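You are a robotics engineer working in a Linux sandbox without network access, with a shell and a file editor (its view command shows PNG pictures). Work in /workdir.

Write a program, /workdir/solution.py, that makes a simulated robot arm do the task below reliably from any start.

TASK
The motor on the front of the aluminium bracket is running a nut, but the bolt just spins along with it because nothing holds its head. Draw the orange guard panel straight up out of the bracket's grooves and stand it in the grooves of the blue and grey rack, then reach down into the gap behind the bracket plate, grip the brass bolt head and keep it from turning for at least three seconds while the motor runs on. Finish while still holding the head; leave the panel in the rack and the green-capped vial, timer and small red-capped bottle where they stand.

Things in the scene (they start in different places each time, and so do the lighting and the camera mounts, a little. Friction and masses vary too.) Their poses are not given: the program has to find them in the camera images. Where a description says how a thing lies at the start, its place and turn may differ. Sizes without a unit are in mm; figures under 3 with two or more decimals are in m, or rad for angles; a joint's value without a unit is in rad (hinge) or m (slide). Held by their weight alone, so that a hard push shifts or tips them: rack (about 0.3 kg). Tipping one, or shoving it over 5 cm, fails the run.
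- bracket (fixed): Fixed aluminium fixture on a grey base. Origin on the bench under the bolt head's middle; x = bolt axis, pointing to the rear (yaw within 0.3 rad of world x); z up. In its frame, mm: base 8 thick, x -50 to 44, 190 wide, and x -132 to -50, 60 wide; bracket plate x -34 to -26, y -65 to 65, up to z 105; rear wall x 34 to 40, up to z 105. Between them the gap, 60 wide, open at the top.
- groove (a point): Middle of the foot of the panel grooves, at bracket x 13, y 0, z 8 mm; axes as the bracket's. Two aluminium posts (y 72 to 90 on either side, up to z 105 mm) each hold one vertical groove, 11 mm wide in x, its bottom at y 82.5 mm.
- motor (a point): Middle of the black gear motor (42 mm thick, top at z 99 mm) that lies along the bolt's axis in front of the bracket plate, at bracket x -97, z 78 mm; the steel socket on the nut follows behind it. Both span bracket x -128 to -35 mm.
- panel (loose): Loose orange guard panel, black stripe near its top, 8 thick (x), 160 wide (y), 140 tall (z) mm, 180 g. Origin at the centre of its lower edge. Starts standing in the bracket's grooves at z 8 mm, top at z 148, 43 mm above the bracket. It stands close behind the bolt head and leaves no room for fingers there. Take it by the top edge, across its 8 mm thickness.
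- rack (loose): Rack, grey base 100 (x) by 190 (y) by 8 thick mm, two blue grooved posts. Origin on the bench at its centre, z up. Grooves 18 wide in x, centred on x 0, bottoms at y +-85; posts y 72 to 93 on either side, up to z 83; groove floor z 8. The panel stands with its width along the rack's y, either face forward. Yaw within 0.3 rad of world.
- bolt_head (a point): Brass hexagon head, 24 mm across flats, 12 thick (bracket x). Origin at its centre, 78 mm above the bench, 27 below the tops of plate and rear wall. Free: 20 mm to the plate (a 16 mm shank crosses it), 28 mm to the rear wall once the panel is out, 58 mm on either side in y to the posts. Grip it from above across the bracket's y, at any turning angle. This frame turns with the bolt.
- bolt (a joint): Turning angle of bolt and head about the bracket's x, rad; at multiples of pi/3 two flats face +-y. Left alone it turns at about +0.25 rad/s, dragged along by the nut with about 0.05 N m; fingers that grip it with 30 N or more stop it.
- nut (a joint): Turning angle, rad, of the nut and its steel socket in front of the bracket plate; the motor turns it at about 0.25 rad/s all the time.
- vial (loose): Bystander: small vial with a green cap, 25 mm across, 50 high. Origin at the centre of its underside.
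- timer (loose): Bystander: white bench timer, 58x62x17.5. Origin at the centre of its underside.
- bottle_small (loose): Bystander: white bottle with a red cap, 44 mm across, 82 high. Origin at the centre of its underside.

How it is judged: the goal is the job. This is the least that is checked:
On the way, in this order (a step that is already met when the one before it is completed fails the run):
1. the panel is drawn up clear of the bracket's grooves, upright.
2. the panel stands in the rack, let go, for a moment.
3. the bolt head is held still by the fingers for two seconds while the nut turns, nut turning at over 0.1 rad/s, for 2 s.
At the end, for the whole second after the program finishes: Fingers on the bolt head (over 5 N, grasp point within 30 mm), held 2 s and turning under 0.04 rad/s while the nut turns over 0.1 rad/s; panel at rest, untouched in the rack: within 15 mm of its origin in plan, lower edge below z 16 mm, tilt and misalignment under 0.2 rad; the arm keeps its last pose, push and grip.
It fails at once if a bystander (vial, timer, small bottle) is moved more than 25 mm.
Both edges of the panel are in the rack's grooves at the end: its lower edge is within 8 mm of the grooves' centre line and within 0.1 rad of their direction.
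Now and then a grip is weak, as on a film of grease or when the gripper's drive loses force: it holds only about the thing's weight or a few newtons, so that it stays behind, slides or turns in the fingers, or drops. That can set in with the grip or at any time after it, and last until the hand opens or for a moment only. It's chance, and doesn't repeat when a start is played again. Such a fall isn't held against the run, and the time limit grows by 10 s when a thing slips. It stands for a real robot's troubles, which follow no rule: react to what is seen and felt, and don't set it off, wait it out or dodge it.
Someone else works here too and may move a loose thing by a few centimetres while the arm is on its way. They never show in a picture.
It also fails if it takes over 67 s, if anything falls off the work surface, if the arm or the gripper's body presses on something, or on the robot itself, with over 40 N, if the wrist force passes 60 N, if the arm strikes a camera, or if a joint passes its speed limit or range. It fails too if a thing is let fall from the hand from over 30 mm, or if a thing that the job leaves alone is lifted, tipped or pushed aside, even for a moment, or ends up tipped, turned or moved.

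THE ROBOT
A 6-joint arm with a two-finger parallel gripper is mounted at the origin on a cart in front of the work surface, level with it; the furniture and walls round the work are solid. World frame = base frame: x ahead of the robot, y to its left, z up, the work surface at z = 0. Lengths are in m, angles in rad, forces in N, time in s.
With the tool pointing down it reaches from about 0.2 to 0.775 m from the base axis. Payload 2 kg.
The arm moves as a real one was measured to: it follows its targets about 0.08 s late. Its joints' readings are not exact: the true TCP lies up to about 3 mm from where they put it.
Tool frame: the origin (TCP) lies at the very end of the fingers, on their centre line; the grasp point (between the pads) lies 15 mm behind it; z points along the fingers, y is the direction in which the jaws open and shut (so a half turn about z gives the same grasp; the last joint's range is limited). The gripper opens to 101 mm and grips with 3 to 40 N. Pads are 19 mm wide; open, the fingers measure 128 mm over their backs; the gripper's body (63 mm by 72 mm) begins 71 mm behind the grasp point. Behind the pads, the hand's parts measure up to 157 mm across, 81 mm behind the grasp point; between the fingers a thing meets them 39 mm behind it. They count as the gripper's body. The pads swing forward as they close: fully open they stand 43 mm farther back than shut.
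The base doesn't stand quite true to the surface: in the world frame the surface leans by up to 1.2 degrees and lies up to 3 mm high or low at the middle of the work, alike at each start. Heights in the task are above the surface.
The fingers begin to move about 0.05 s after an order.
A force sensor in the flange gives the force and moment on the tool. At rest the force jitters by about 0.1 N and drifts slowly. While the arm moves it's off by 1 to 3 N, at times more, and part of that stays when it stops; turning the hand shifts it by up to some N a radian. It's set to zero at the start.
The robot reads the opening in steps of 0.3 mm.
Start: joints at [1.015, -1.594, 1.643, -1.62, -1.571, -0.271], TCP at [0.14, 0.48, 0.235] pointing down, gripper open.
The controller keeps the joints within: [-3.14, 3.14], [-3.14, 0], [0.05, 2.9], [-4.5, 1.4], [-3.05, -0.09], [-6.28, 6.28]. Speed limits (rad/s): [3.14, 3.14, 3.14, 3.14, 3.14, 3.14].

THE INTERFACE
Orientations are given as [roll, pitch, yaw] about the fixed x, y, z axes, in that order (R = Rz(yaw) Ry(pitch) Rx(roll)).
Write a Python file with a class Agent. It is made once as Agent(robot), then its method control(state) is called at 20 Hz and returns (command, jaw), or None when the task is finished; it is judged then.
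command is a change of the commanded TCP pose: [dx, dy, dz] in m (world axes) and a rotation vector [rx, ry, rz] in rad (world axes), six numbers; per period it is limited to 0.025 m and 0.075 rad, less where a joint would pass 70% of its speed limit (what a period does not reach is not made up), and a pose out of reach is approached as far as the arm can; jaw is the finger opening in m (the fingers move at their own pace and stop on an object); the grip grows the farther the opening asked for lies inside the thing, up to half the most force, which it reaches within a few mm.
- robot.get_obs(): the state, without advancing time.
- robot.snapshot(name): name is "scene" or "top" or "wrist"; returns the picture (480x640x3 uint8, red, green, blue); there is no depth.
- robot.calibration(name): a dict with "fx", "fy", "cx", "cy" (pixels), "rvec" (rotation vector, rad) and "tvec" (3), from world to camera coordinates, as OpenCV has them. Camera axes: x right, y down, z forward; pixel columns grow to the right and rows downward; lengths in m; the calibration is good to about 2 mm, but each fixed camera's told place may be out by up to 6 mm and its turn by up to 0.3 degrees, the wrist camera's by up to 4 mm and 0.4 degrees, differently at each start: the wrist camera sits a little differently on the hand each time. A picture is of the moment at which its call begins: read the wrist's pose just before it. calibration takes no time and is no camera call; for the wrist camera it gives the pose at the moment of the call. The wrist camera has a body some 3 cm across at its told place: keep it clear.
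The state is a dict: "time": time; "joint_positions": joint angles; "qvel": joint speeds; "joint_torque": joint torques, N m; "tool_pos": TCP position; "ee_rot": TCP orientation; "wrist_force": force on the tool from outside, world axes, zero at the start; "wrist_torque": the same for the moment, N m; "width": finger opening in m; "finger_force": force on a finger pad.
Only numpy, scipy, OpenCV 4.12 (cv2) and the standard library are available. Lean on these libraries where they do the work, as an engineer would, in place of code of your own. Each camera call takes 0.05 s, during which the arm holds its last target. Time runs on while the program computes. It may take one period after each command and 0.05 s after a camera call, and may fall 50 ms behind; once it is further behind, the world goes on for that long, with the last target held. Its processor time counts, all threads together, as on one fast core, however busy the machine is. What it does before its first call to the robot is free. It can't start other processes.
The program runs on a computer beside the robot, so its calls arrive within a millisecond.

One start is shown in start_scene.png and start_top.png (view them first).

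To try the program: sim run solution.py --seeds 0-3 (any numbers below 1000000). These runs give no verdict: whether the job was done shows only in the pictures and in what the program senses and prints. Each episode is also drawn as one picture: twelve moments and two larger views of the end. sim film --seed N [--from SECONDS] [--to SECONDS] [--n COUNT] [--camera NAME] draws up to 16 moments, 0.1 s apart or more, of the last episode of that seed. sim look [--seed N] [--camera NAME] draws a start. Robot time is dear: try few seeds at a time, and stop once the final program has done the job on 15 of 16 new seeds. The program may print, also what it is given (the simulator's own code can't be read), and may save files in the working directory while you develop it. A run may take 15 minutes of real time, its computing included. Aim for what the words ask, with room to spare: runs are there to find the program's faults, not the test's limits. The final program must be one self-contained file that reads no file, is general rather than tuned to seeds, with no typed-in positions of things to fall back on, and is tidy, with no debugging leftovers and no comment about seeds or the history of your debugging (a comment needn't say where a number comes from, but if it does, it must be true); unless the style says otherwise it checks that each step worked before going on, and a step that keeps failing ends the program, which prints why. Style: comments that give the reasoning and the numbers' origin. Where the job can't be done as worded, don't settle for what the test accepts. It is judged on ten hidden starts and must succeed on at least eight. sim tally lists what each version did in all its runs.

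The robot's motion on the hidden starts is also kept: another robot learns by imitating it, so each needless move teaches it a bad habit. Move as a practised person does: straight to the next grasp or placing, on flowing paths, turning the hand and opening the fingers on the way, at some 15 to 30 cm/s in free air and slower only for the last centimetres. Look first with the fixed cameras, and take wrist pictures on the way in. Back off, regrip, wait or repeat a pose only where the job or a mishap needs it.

View /workdir/start_scene.png

View /workdir/start_top.png

```bash
cd /workdir; ls -la; sim --help; sim run --help; sim look --help; sim film --help; nproc; python3 -c "import cv2,scipy,numpy;print(cv2.__version__,scipy.__version__,numpy.__version__)"
```

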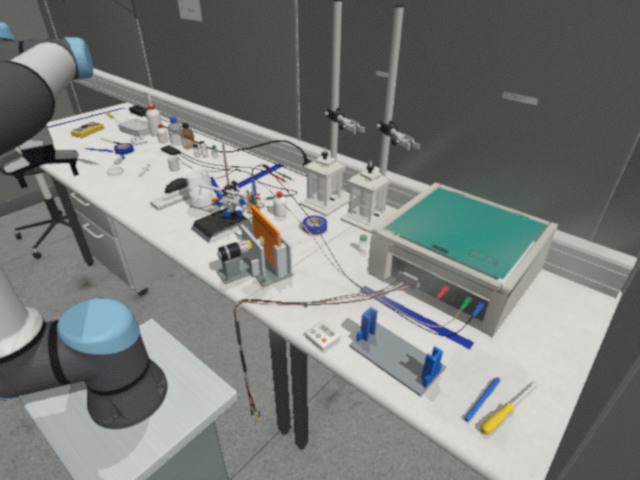

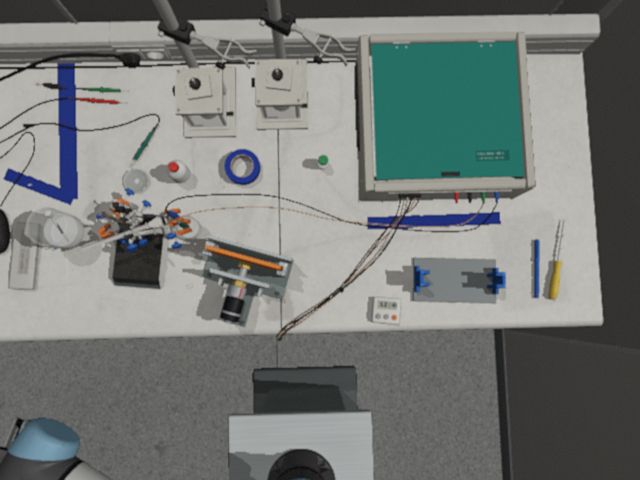

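```text
total 876
drwxr-xr-x  3 agent agent   4096 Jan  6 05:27 .
drwxr-xr-x 23 root  root    4096 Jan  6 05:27 ..
drwxr-xr-x  2 agent agent   4096 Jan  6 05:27 pics
-rw-r--r--  1 agent agent 471068 Jan  1  1970 start_scene.png
-rw-r--r--  1 agent agent 405701 Jan  1  1970 start_top.png
usage: sim [-h] {run,look,film,tally} ...

positional arguments:
  {run,look,film,tally}

options:
  -h, --help            show this help message and exit
usage: sim run [-h] [--seeds SEEDS] [--film] program

positional arguments:
  program

options:
  -h, --help     show this help message and exit
  --seeds SEEDS
  --film
usage: sim look [-h] [--seed SEED] [--camera CAMERA]

options:
  -h, --help       show this help message and exit
  --seed SEED
  --camera CAMERA
usage: sim film [-h] [--seed SEED] [--from START] [--to STOP] [--n N]
                [--camera CAMERA]

options:
  -h, --help       show this help message and exit
  --seed SEED
  --from START
  --to STOP
  --n N
  --camera CAMERA
4
4.12.0 1.16.1 2.3.5
```

```bash
cd /workdir; mkdir -p dev; cat > probe.py <<'E'
import numpy as np, cv2, pickle, time
class Agent:
    def __init__(s, robot):
        s.r=robot
        d={'obs':robot.get_obs()}
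        for n in ('scene','top','wrist'):
            d[n]=(robot.snapshot(n),robot.calibration(n))
            print(n,d[n][1])
        print(d['obs'])
        pickle.dump(d,open('dev/p_%d.pkl'%(time.time()*1000),'wb'))
    def control(s,st): return None
E
sim run probe.py --seeds 0-5; ls dev pics
```

```text
seed 0: ran (1.45 s)
  peaks (forces smoothed over 0.04 s; joint_speed as a share of its limit): {'wrist_N': 0.03, 'joint_speed': 0.0}
  printed:
    scene {'fx': 427.69074557410033, 'fy': 427.69074557410033, 'cx': 320.0979016189642, 'cy': 243.23925811523054, 'rvec': array([ 2.03369204, -0.97878536,  0.44881444]), 'tvec': array([-0.39105284,  0.29399177,  0.88664974])}
    top {'fx': 604.1420952416821, 'fy': 604.1420952416821, 'cx': 322.68913737343496, 'cy': 232.05336790861995, 'rvec': array([ 2.16673627, -2.15972974,  0.13994402]), 'tvec': array([-0.03823415,  0.56958339,  1.32113238])}
    wrist {'fx': 368.50204683138315, 'fy': 368.50204683138315, 'cx': 315.8797003983998, 'cy': 239.77989003322276, 'rvec': array([-2.72680282,  0.38965958,  0.07703268]), 'tvec': array([-0.02447047,  0.38592276,  0.60058396])}
    {'time': 0.0, 'joint_positions': array([ 1.014696, -1.5939  ,  1.6434  , -1.6203  , -1.5708  , -0.271308]), 'qvel': array([ 0.00083419, -0.00041318, -0.00114304, -0.00121314, -0.00060965,
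           -0.00041359]), 'joint_torque': array([-3.01959290e-01, -2.10360419e+01, -2.25315522e+01, -2.46146484e+00,
           -1.74600398e-02,  1.72233115e-02]), 'tool_pos': array([0.14047257, 0.47985498, 0.23499387]), 'ee_rot': array([ 3.14158813e+00, -2.55445470e-06,  1.28600400e+00]), 'wrist_force': array([0., 0., 0.]), 'wrist_torque': array([-8.06386705e-05, -1.13461186e-03,  6.86338511e-04]), 'finger_force': 0.0, 'width': 0.10082}
seed 1: ran (1.45 s)
  peaks (forces smoothed over 0.04 s; joint_speed as a share of its limit): {'wrist_N': 0.03, 'joint_speed': 0.0}
  printed:
    scene {'fx': 427.69074557410033, 'fy': 427.69074557410033, 'cx': 320.0979016189642, 'cy': 243.23925811523054, 'rvec': array([ 2.04204108, -0.9550484 ,  0.47093042]), 'tvec': array([-0.3998675 ,  0.30600297,  0.86445623])}
    top {'fx': 604.1420952416821, 'fy': 604.1420952416821, 'cx': 322.68913737343496, 'cy': 232.05336790861995, 'rvec': array([ 2.15776458, -2.19818089,  0.11841457]), 'tvec': array([-0.04391238,  0.53721273,  1.33004867])}
    wrist {'fx': 368.50204683138315, 'fy': 368.50204683138315, 'cx': 315.8797003983998, 'cy': 239.77989003322276, 'rvec': array([-2.72680282,  0.38965958,  0.07703268]), 'tvec': array([-0.02447141,  0.38592306,  0.6005824 ])}
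    {'time': 0.0, 'joint_positions': array([ 1.014696, -1.5939  ,  1.6434  , -1.6203  , -1.5708  , -0.271296]), 'qvel': array([-0.00022078,  0.00033051, -0.00091803, -0.0006417 ,  0.00232601,
            0.00091755]), 'joint_torque': array([ -0.29263575, -21.0924213 , -22.5102727 ,  -2.45507981,
             0.03005062,   0.04006342]), 'tool_pos': array([0.14047257, 0.47985498, 0.23499387]), 'ee_rot': array([ 3.14158813e+00, -2.55450898e-06,  1.28599200e+00]), 'wrist_force': array([0., 0., 0.]), 'wrist_torque': array([0.0131508 , 0.00876669, 0.00495536]), 'finger_force': 0.0, 'width': 0.10082}
seed 2: ran (1.45 s)
  peaks (forces smoothed over 0.04 s; joint_speed as a share of its limit): {'wrist_N': 0.03, 'joint_speed': 0.0}
  printed:
    scene {'fx': 427.69074557410033, 'fy': 427.69074557410033, 'cx': 320.0979016189642, 'cy': 243.23925811523054, 'rvec': array([ 2.05453168, -0.95205301,  0.47101329]), 'tvec': array([-0.40279698,  0.28305722,  0.89330202])}
    top {'fx': 604.1420952416821, 'fy': 604.1420952416821, 'cx': 322.68913737343496, 'cy': 232.05336790861995, 'rvec': array([ 2.13040469, -2.19362549,  0.12901766]), 'tvec': array([-0.03232582,  0.55524614,  1.34943228])}
    wrist {'fx': 368.50204683138315, 'fy': 368.50204683138315, 'cx': 315.8797003983998, 'cy': 239.77989003322276, 'rvec': array([-2.72680282,  0.38965958,  0.07703268]), 'tvec': array([-0.02447395,  0.3859255 ,  0.60058185])}
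    {'time': 0.0, 'joint_positions': array([ 1.014708, -1.5939  ,  1.6434  , -1.6203  , -1.5708  , -0.271296]), 'qvel': array([-4.11027351e-04, -6.21988184e-04,  1.35485417e-03, -2.77783824e-05,
            1.58679344e-03, -1.53535199e-03]), 'joint_torque': array([-3.01804836e-01, -2.11303201e+01, -2.25332325e+01, -2.46232195e+00,
           -1.35587774e-02, -3.09450284e-02]), 'tool_pos': array([0.14046681, 0.47985666, 0.23499387]), 'ee_rot': array([ 3.14158813e+00, -2.55450898e-06,  1.28600400e+00]), 'wrist_force': array([0., 0., 0.]), 'wrist_torque': array([-0.00020188,  0.00191052,  0.00144071]), 'finger_force': 0.0, 'width': 0.10082}
seed 3: ran (1.45 s)
  peaks (forces smoothed over 0.04 s; joint_speed as a share of its limit): {'wrist_N': 0.03, 'joint_speed': 0.0}
  printed:
    scene {'fx': 427.69074557410033, 'fy': 427.69074557410033, 'cx': 320.0979016189642, 'cy': 243.23925811523054, 'rvec': array([ 2.06845828, -0.90545108,  0.47730619]), 'tvec': array([-0.39777827,  0.28767406,  0.88747718])}
    top {'fx': 604.1420952416821, 'fy': 604.1420952416821, 'cx': 322.68913737343496, 'cy': 232.05336790861995, 'rvec': array([ 2.15656707, -2.18324791,  0.11622368]), 'tvec': array([-0.04246983,  0.55105195,  1.34992508])}
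    wrist {'fx': 368.50204683138315, 'fy': 368.50204683138315, 'cx': 315.8797003983998, 'cy': 239.77989003322276, 'rvec': array([-2.72680282,  0.38965958,  0.07703268]), 'tvec': array([-0.02447157,  0.38592351,  0.60058305])}
    {'time': 0.0, 'joint_positions': array([ 1.014696, -1.5939  ,  1.6434  , -1.6203  , -1.5708  , -0.271296]), 'qvel': array([-0.00066227,  0.00082382,  0.00055167,  0.0002759 ,  0.00036102,
           -0.00117709]), 'joint_torque': array([-3.37789886e-01, -2.11939939e+01, -2.25429186e+01, -2.41408624e+00,
            6.72991409e-03, -6.14023208e-03]), 'tool_pos': array([0.14047257, 0.47985498, 0.23499387]), 'ee_rot': array([ 3.14158813e+00, -2.55450898e-06,  1.28599200e+00]), 'wrist_force': array([0., 0., 0.]), 'wrist_torque': array([-0.01035289,  0.00162155,  0.00789227]), 'finger_force': 0.0, 'width': 0.10082}
seed 4: ran (1.45 s)
  peaks (forces smoothed over 0.04 s; joint_speed as a share of its limit): {'wrist_N': 0.03, 'joint_speed': 0.0}
  printed:
    scene {'fx': 427.69074557410033, 'fy': 427.69074557410033, 'cx': 320.0979016189642, 'cy': 243.23925811523054, 'rvec': array([ 2.07023314, -0.96763146,  0.4684369 ]), 'tvec': array([-0.40082118,  0.29526981,  0.88464579])}
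    top {'fx': 604.1420952416821, 'fy': 604.1420952416821, 'cx': 322.68913737343496, 'cy': 232.05336790861995, 'rvec': array([ 2.12963658, -2.19872444,  0.14790871]), 'tvec': array([-0.04030176,  0.5746725 ,  1.31155583])}
    wrist {'fx': 368.50204683138315, 'fy': 368.50204683138315, 'cx': 315.8797003983998, 'cy': 239.77989003322276, 'rvec': array([-2.72680282,  0.38965958,  0.07703268]), 'tvec': array([-0.02447093,  0.38592241,  0.60058206])}
    {'time': 0.0, 'joint_positions': array([ 1.014696, -1.5939  ,  1.6434  , -1.6203  , -1.5708  , -0.271296]), 'qvel': array([-9.54220777e-05,  4.22832748e-04, -4.92143713e-05, -1.25917998e-03,
           -4.17304297e-05, -5.06936430e-05]), 'joint_torque': array([ -0.30930294, -21.16367931, -22.54311114,  -2.44527192,
            -0.05200939,  -0.02350217]), 'tool_pos': array([0.14047257, 0.47985498, 0.23499387]), 'ee_rot': array([ 3.14158813e+00, -2.55450898e-06,  1.28599200e+00]), 'wrist_force': array([0., 0., 0.]), 'wrist_torque': array([ 0.00183652, -0.00343491,  0.01607368]), 'finger_force': 0.0, 'width': 0.10082}
seed 5: ran (1.45 s)
  peaks (forces smoothed over 0.04 s; joint_speed as a share of its limit): {'wrist_N': 0.03, 'joint_speed': 0.0}
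  printed:
    scene {'fx': 427.69074557410033, 'fy': 427.69074557410033, 'cx': 320.0979016189642, 'cy': 243.23925811523054, 'rvec': array([ 2.01658731, -0.97008225,  0.47953362]), 'tvec': array([-0.39032554,  0.32543443,  0.8551435 ])}
    top {'fx': 604.1420952416821, 'fy': 604.1420952416821, 'cx': 322.68913737343496, 'cy': 232.05336790861995, 'rvec': array([ 2.1387851 , -2.18014256,  0.14927733]), 'tvec': array([-0.04140069,  0.56041485,  1.3417879 ])}
    wrist {'fx': 368.50204683138315, 'fy': 368.50204683138315, 'cx': 315.8797003983998, 'cy': 239.77989003322276, 'rvec': array([-2.72680282,  0.38965958,  0.07703268]), 'tvec': array([-0.02447341,  0.38592535,  0.60058282])}
    {'time': 0.0, 'joint_positions': array([ 1.014696, -1.5939  ,  1.6434  , -1.6203  , -1.5708  , -0.271308]), 'qvel': array([ 0.00048586,  0.00167164, -0.00035905, -0.00193984,  0.00113258,
           -0.00043757]), 'joint_torque': array([-3.05050152e-01, -2.12424794e+01, -2.25861751e+01, -2.42545534e+00,
           -6.35489193e-02,  2.00421078e-02]), 'tool_pos': array([0.14047257, 0.47985498, 0.23499387]), 'ee_rot': array([ 3.14158813e+00, -2.55445470e-06,  1.28600400e+00]), 'wrist_force': array([0., 0., 0.]), 'wrist_torque': array([-0.01546917, -0.00544068, -0.00131974]), 'finger_force': 0.0, 'width': 0.10082}
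6 run
dev:
p_1799213327902.pkl
p_1799213328002.pkl
p_1799213328179.pkl
p_1799213328805.pkl
p_1799213332087.pkl
p_1799213332219.pkl

pics:
```

```bash
cd /workdir; cat > v.py <<'E'
import pickle,glob,cv2,numpy as np
from scipy.spatial.transform import Rotation as R
D=[pickle.load(open(f,'rb')) for f in sorted(glob.glob('dev/p_*.pkl'))]
T=[cv2.resize(d['top'][0][130:360,100:600],None,fx=2,fy=2,interpolation=cv2.INTER_CUBIC) for d in D]
cv2.imwrite('dev/a.png',np.vstack([np.hstack(T[i:i+2]) for i in (0,2,4)])[...,::-1])
T=[cv2.resize(d['scene'][0][170:420,150:480],None,fx=2,fy=2,interpolation=cv2.INTER_CUBIC) for d in D]
cv2.imwrite('dev/b.png',np.vstack([np.hstack(T[i:i+3]) for i in (0,3)])[...,::-1])
cv2.imwrite('dev/c.png',D[0]['wrist'][0][...,::-1])
for n in('scene','top','wrist'):
    c=D[0][n][1];Rm=R.from_rotvec(c['rvec']).as_matrix();p=-Rm.T@c['tvec'];print(n,p)
o=D[0]['obs'];Rt=R.from_euler('xyz',o['ee_rot']).as_matrix()
print(Rt.T@(p-o['tool_pos']),'\n',Rt.T@Rm.T,'\n',Rt)
E
python3 v.py
```

View /workdir/dev/a.png

View /workdir/dev/b.png

View /workdir/dev/c.png

```text
scene [-0.14085167 -0.64405009  0.77068798]
top [ 0.40815074 -0.0434632   1.39974411]
wrist [0.18744203 0.55498893 0.40876471]
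[ 0.08530474  0.02396779 -0.17377051] 
 [[ 9.16462022e-04 -9.24910869e-01 -3.80182910e-01]
 [ 9.99999578e-01  8.68902704e-04  2.96710026e-04]
 [ 5.59116307e-05 -3.80183022e-01  9.24911275e-01]] 
 [[ 2.80969666e-01  9.59716649e-01  5.05873170e-06]
 [ 9.59716649e-01 -2.80969666e-01  1.18072227e-06]
 [ 2.55450898e-06  4.52320189e-06 -1.00000000e+00]]
```

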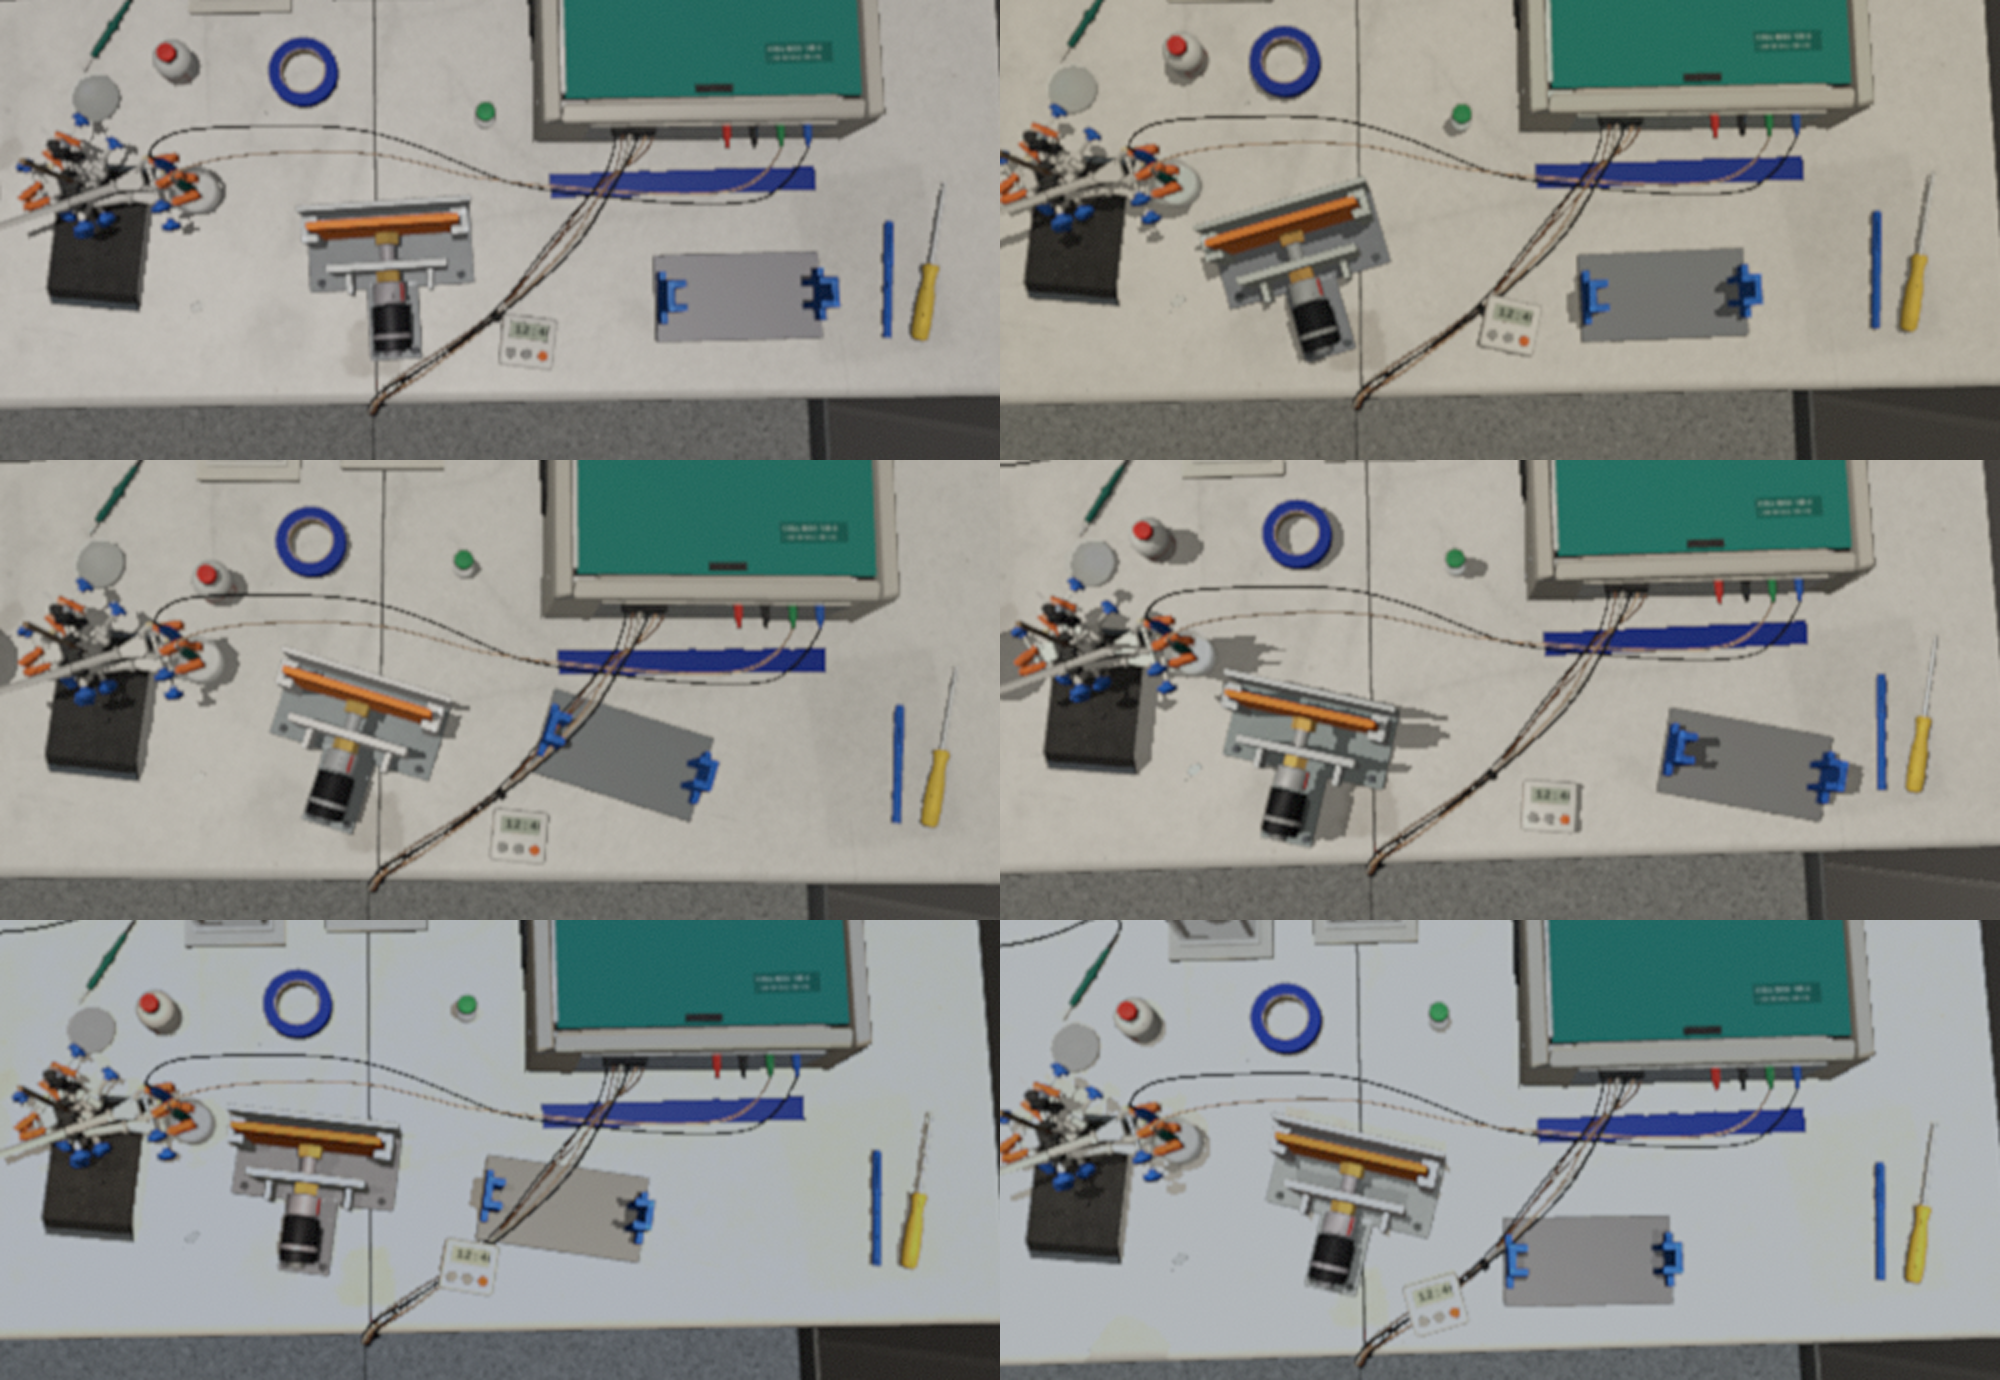

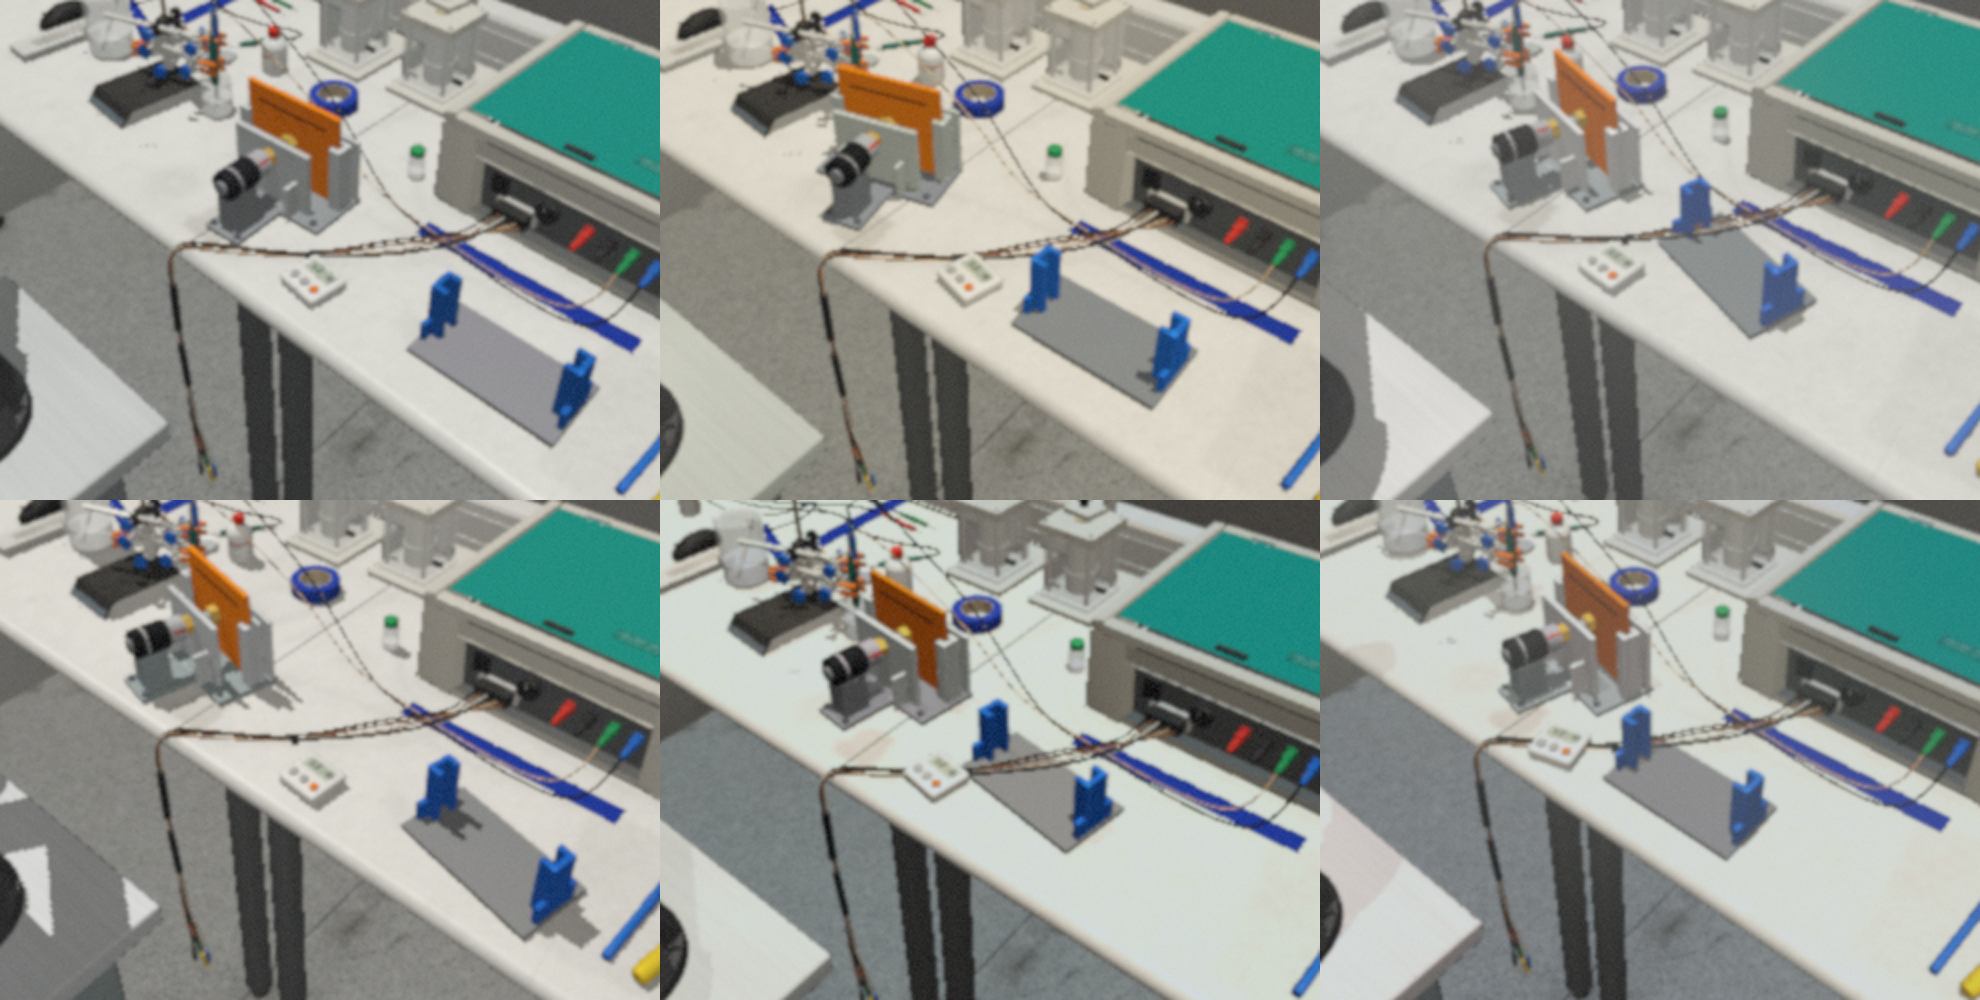

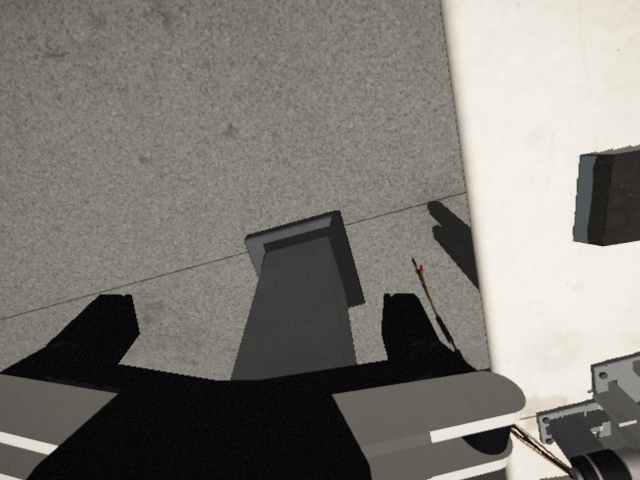

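```bash
cd /workdir; cat > v.py <<'E'
import pickle,glob,cv2,numpy as np
from scipy.spatial.transform import Rotation as R
D=[pickle.load(open(f,'rb')) for f in sorted(glob.glob('dev/p_*.pkl'))]
T=[cv2.resize(np.hstack([d['wrist'][0][275:385,60:160],d['wrist'][0][275:385,360:460]]),None,fx=3,fy=3,interpolation=cv2.INTER_NEAREST) for d in D]
cv2.imwrite('dev/a.png',(255*(np.vstack([np.hstack(T[i:i+3]) for i in (0,3)])[...,::-1]/255)**.6).astype('uint8'))
def back(c,uv,z):
    Rm=R.from_rotvec(c['rvec']).as_matrix();p=-Rm.T@c['tvec']
    d=Rm.T@[(uv[0]-c['cx'])/c['fx'],(uv[1]-c['cy'])/c['fy'],1];return p+d*(z-p[2])/d[2]
for d in D:
    im,c=d['top'];h=cv2.cvtColor(im,cv2.COLOR_RGB2HSV)
    print()
    for nm,lo,hi,z,mn in(('or',(5,140,60),(22,255,255),.13,150),('bl',(98,130,40),(125,255,255),.06,80)):
        m=cv2.inRange(h,lo,hi);n,l,s,ce=cv2.connectedComponentsWithStats(m)
        for i in range(1,n):
            if s[i,4]>mn and ce[i][0]>190 and ce[i][1]>200 and ce[i][1]<340: print(nm,s[i],back(c,ce[i],z).round(3),np.median(h[l==i],0))
E
python3 v.py
```

View /workdir/dev/a.png

```text

or [253 237  76  15 644] [0.518 0.017 0.13 ] [ 12. 180. 131.]
bl [405 215  76  11 584] [ 0.572 -0.317  0.06 ] [115. 162. 124.]
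bl [473 214  34  12 264] [ 0.571 -0.429  0.06 ] [115. 171. 118.]
bl [376 217  28   7 114] [ 0.574 -0.198  0.06 ] [115. 153. 130.]
bl [542 241   4  57 213] [ 0.461 -0.538  0.06 ] [109. 189. 133.]
bl [501 264  18  25 241] [ 0.445 -0.465  0.06 ] [109. 180.  77.]
bl [429 266  14  26 190] [ 0.442 -0.292  0.06 ] [108. 164. 129.]

or [203 229  76  28 839] [0.507 0.115 0.13 ] [ 12. 192. 106.]
bl [467 209  34  12 267] [ 0.566 -0.415  0.06 ] [115. 173. 116.]
bl [398 210  77  11 604] [ 0.566 -0.303  0.06 ] [114. 170. 118.]
bl [368 212  29   7 123] [ 0.569 -0.185  0.06 ] [114. 173. 118.]
bl [536 236   4  58 199] [ 0.453 -0.522  0.06 ] [108. 187. 126.]
bl [464 263  17  25 230] [ 0.433 -0.379  0.06 ] [108.  184.   88.5]
bl [391 266  14  26 189] [ 0.43 -0.21  0.06] [108. 175. 143.]

or [242 234  74  27 586] [0.525 0.056 0.13 ] [ 13.  180.  153.5]
bl [380 225  29   7 127] [ 0.576 -0.192  0.06 ] [115. 179. 118.]
bl [409 225  78  10 592] [ 0.573 -0.31   0.06 ] [115. 184. 114.]
bl [479 224  33  12 262] [ 0.573 -0.424  0.06 ] [115. 187. 112.]
bl [369 252  17  26 173] [ 0.496 -0.154  0.06 ] [108. 183. 142.]
bl [546 253   5  58 195] [ 0.46 -0.53  0.06] [109. 186. 139.]
bl [441 276  18  26 214] [ 0.445 -0.315  0.06 ] [108. 190. 121.]

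or [213 245  76  21 528] [0.497 0.105 0.13 ] [ 14. 183. 165.]
bl [469 211  34  12 263] [ 0.575 -0.423  0.06 ] [115. 190. 114.]
bl [405 212  73  12 579] [ 0.575 -0.311  0.06 ] [115. 191. 116.]
bl [372 215  29   8 114] [ 0.578 -0.191  0.06 ] [115. 192. 116.]
bl [539 238   4  56 192] [ 0.463 -0.531  0.06 ] [109.  184.5 145. ]
bl [432 262  17  26 232] [ 0.449 -0.303  0.06 ] [109. 185. 127.]
bl [504 276  20  26 273] [ 0.413 -0.47   0.06 ] [109. 191.  97.]

or [216 231  76  17 685] [0.536 0.095 0.13 ] [ 15. 179. 121.]
bl [468 219  33  12 254] [ 0.567 -0.422  0.06 ] [115. 169. 128.]
bl [372 221  28   8 118] [ 0.571 -0.193  0.06 ] [115. 160. 134.]
bl [403 220  73  11 558] [ 0.568 -0.31   0.06 ] [115. 162. 132.]
bl [536 246   4  56 177] [ 0.454 -0.529  0.06 ] [109. 188. 141.]
bl [340 256  12  25 128] [ 0.477 -0.1    0.06 ] [108.  168.  164.5]
bl [413 266  14  26 171] [ 0.45  -0.267  0.06 ] [108. 169. 148.]

or [238 237  76  23 619] [0.531 0.041 0.13 ] [ 16. 173. 132.]
bl [468 224  34  13 266] [ 0.562 -0.42   0.06 ] [115. 183. 131.]
bl [402 226  74  11 591] [ 0.564 -0.308  0.06 ] [115. 177. 135.]
bl [369 229  30   7 131] [ 0.567 -0.19   0.06 ] [115. 173. 138.]
bl [538 252   4  58 217] [ 0.451 -0.527  0.06 ] [109. 184. 151.]
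bl [427 286  14  27 196] [ 0.417 -0.296  0.06 ] [107.  174.5 151. ]
bl [353 288  11  26 139] [ 0.421 -0.126  0.06 ] [107. 168. 170.]
```

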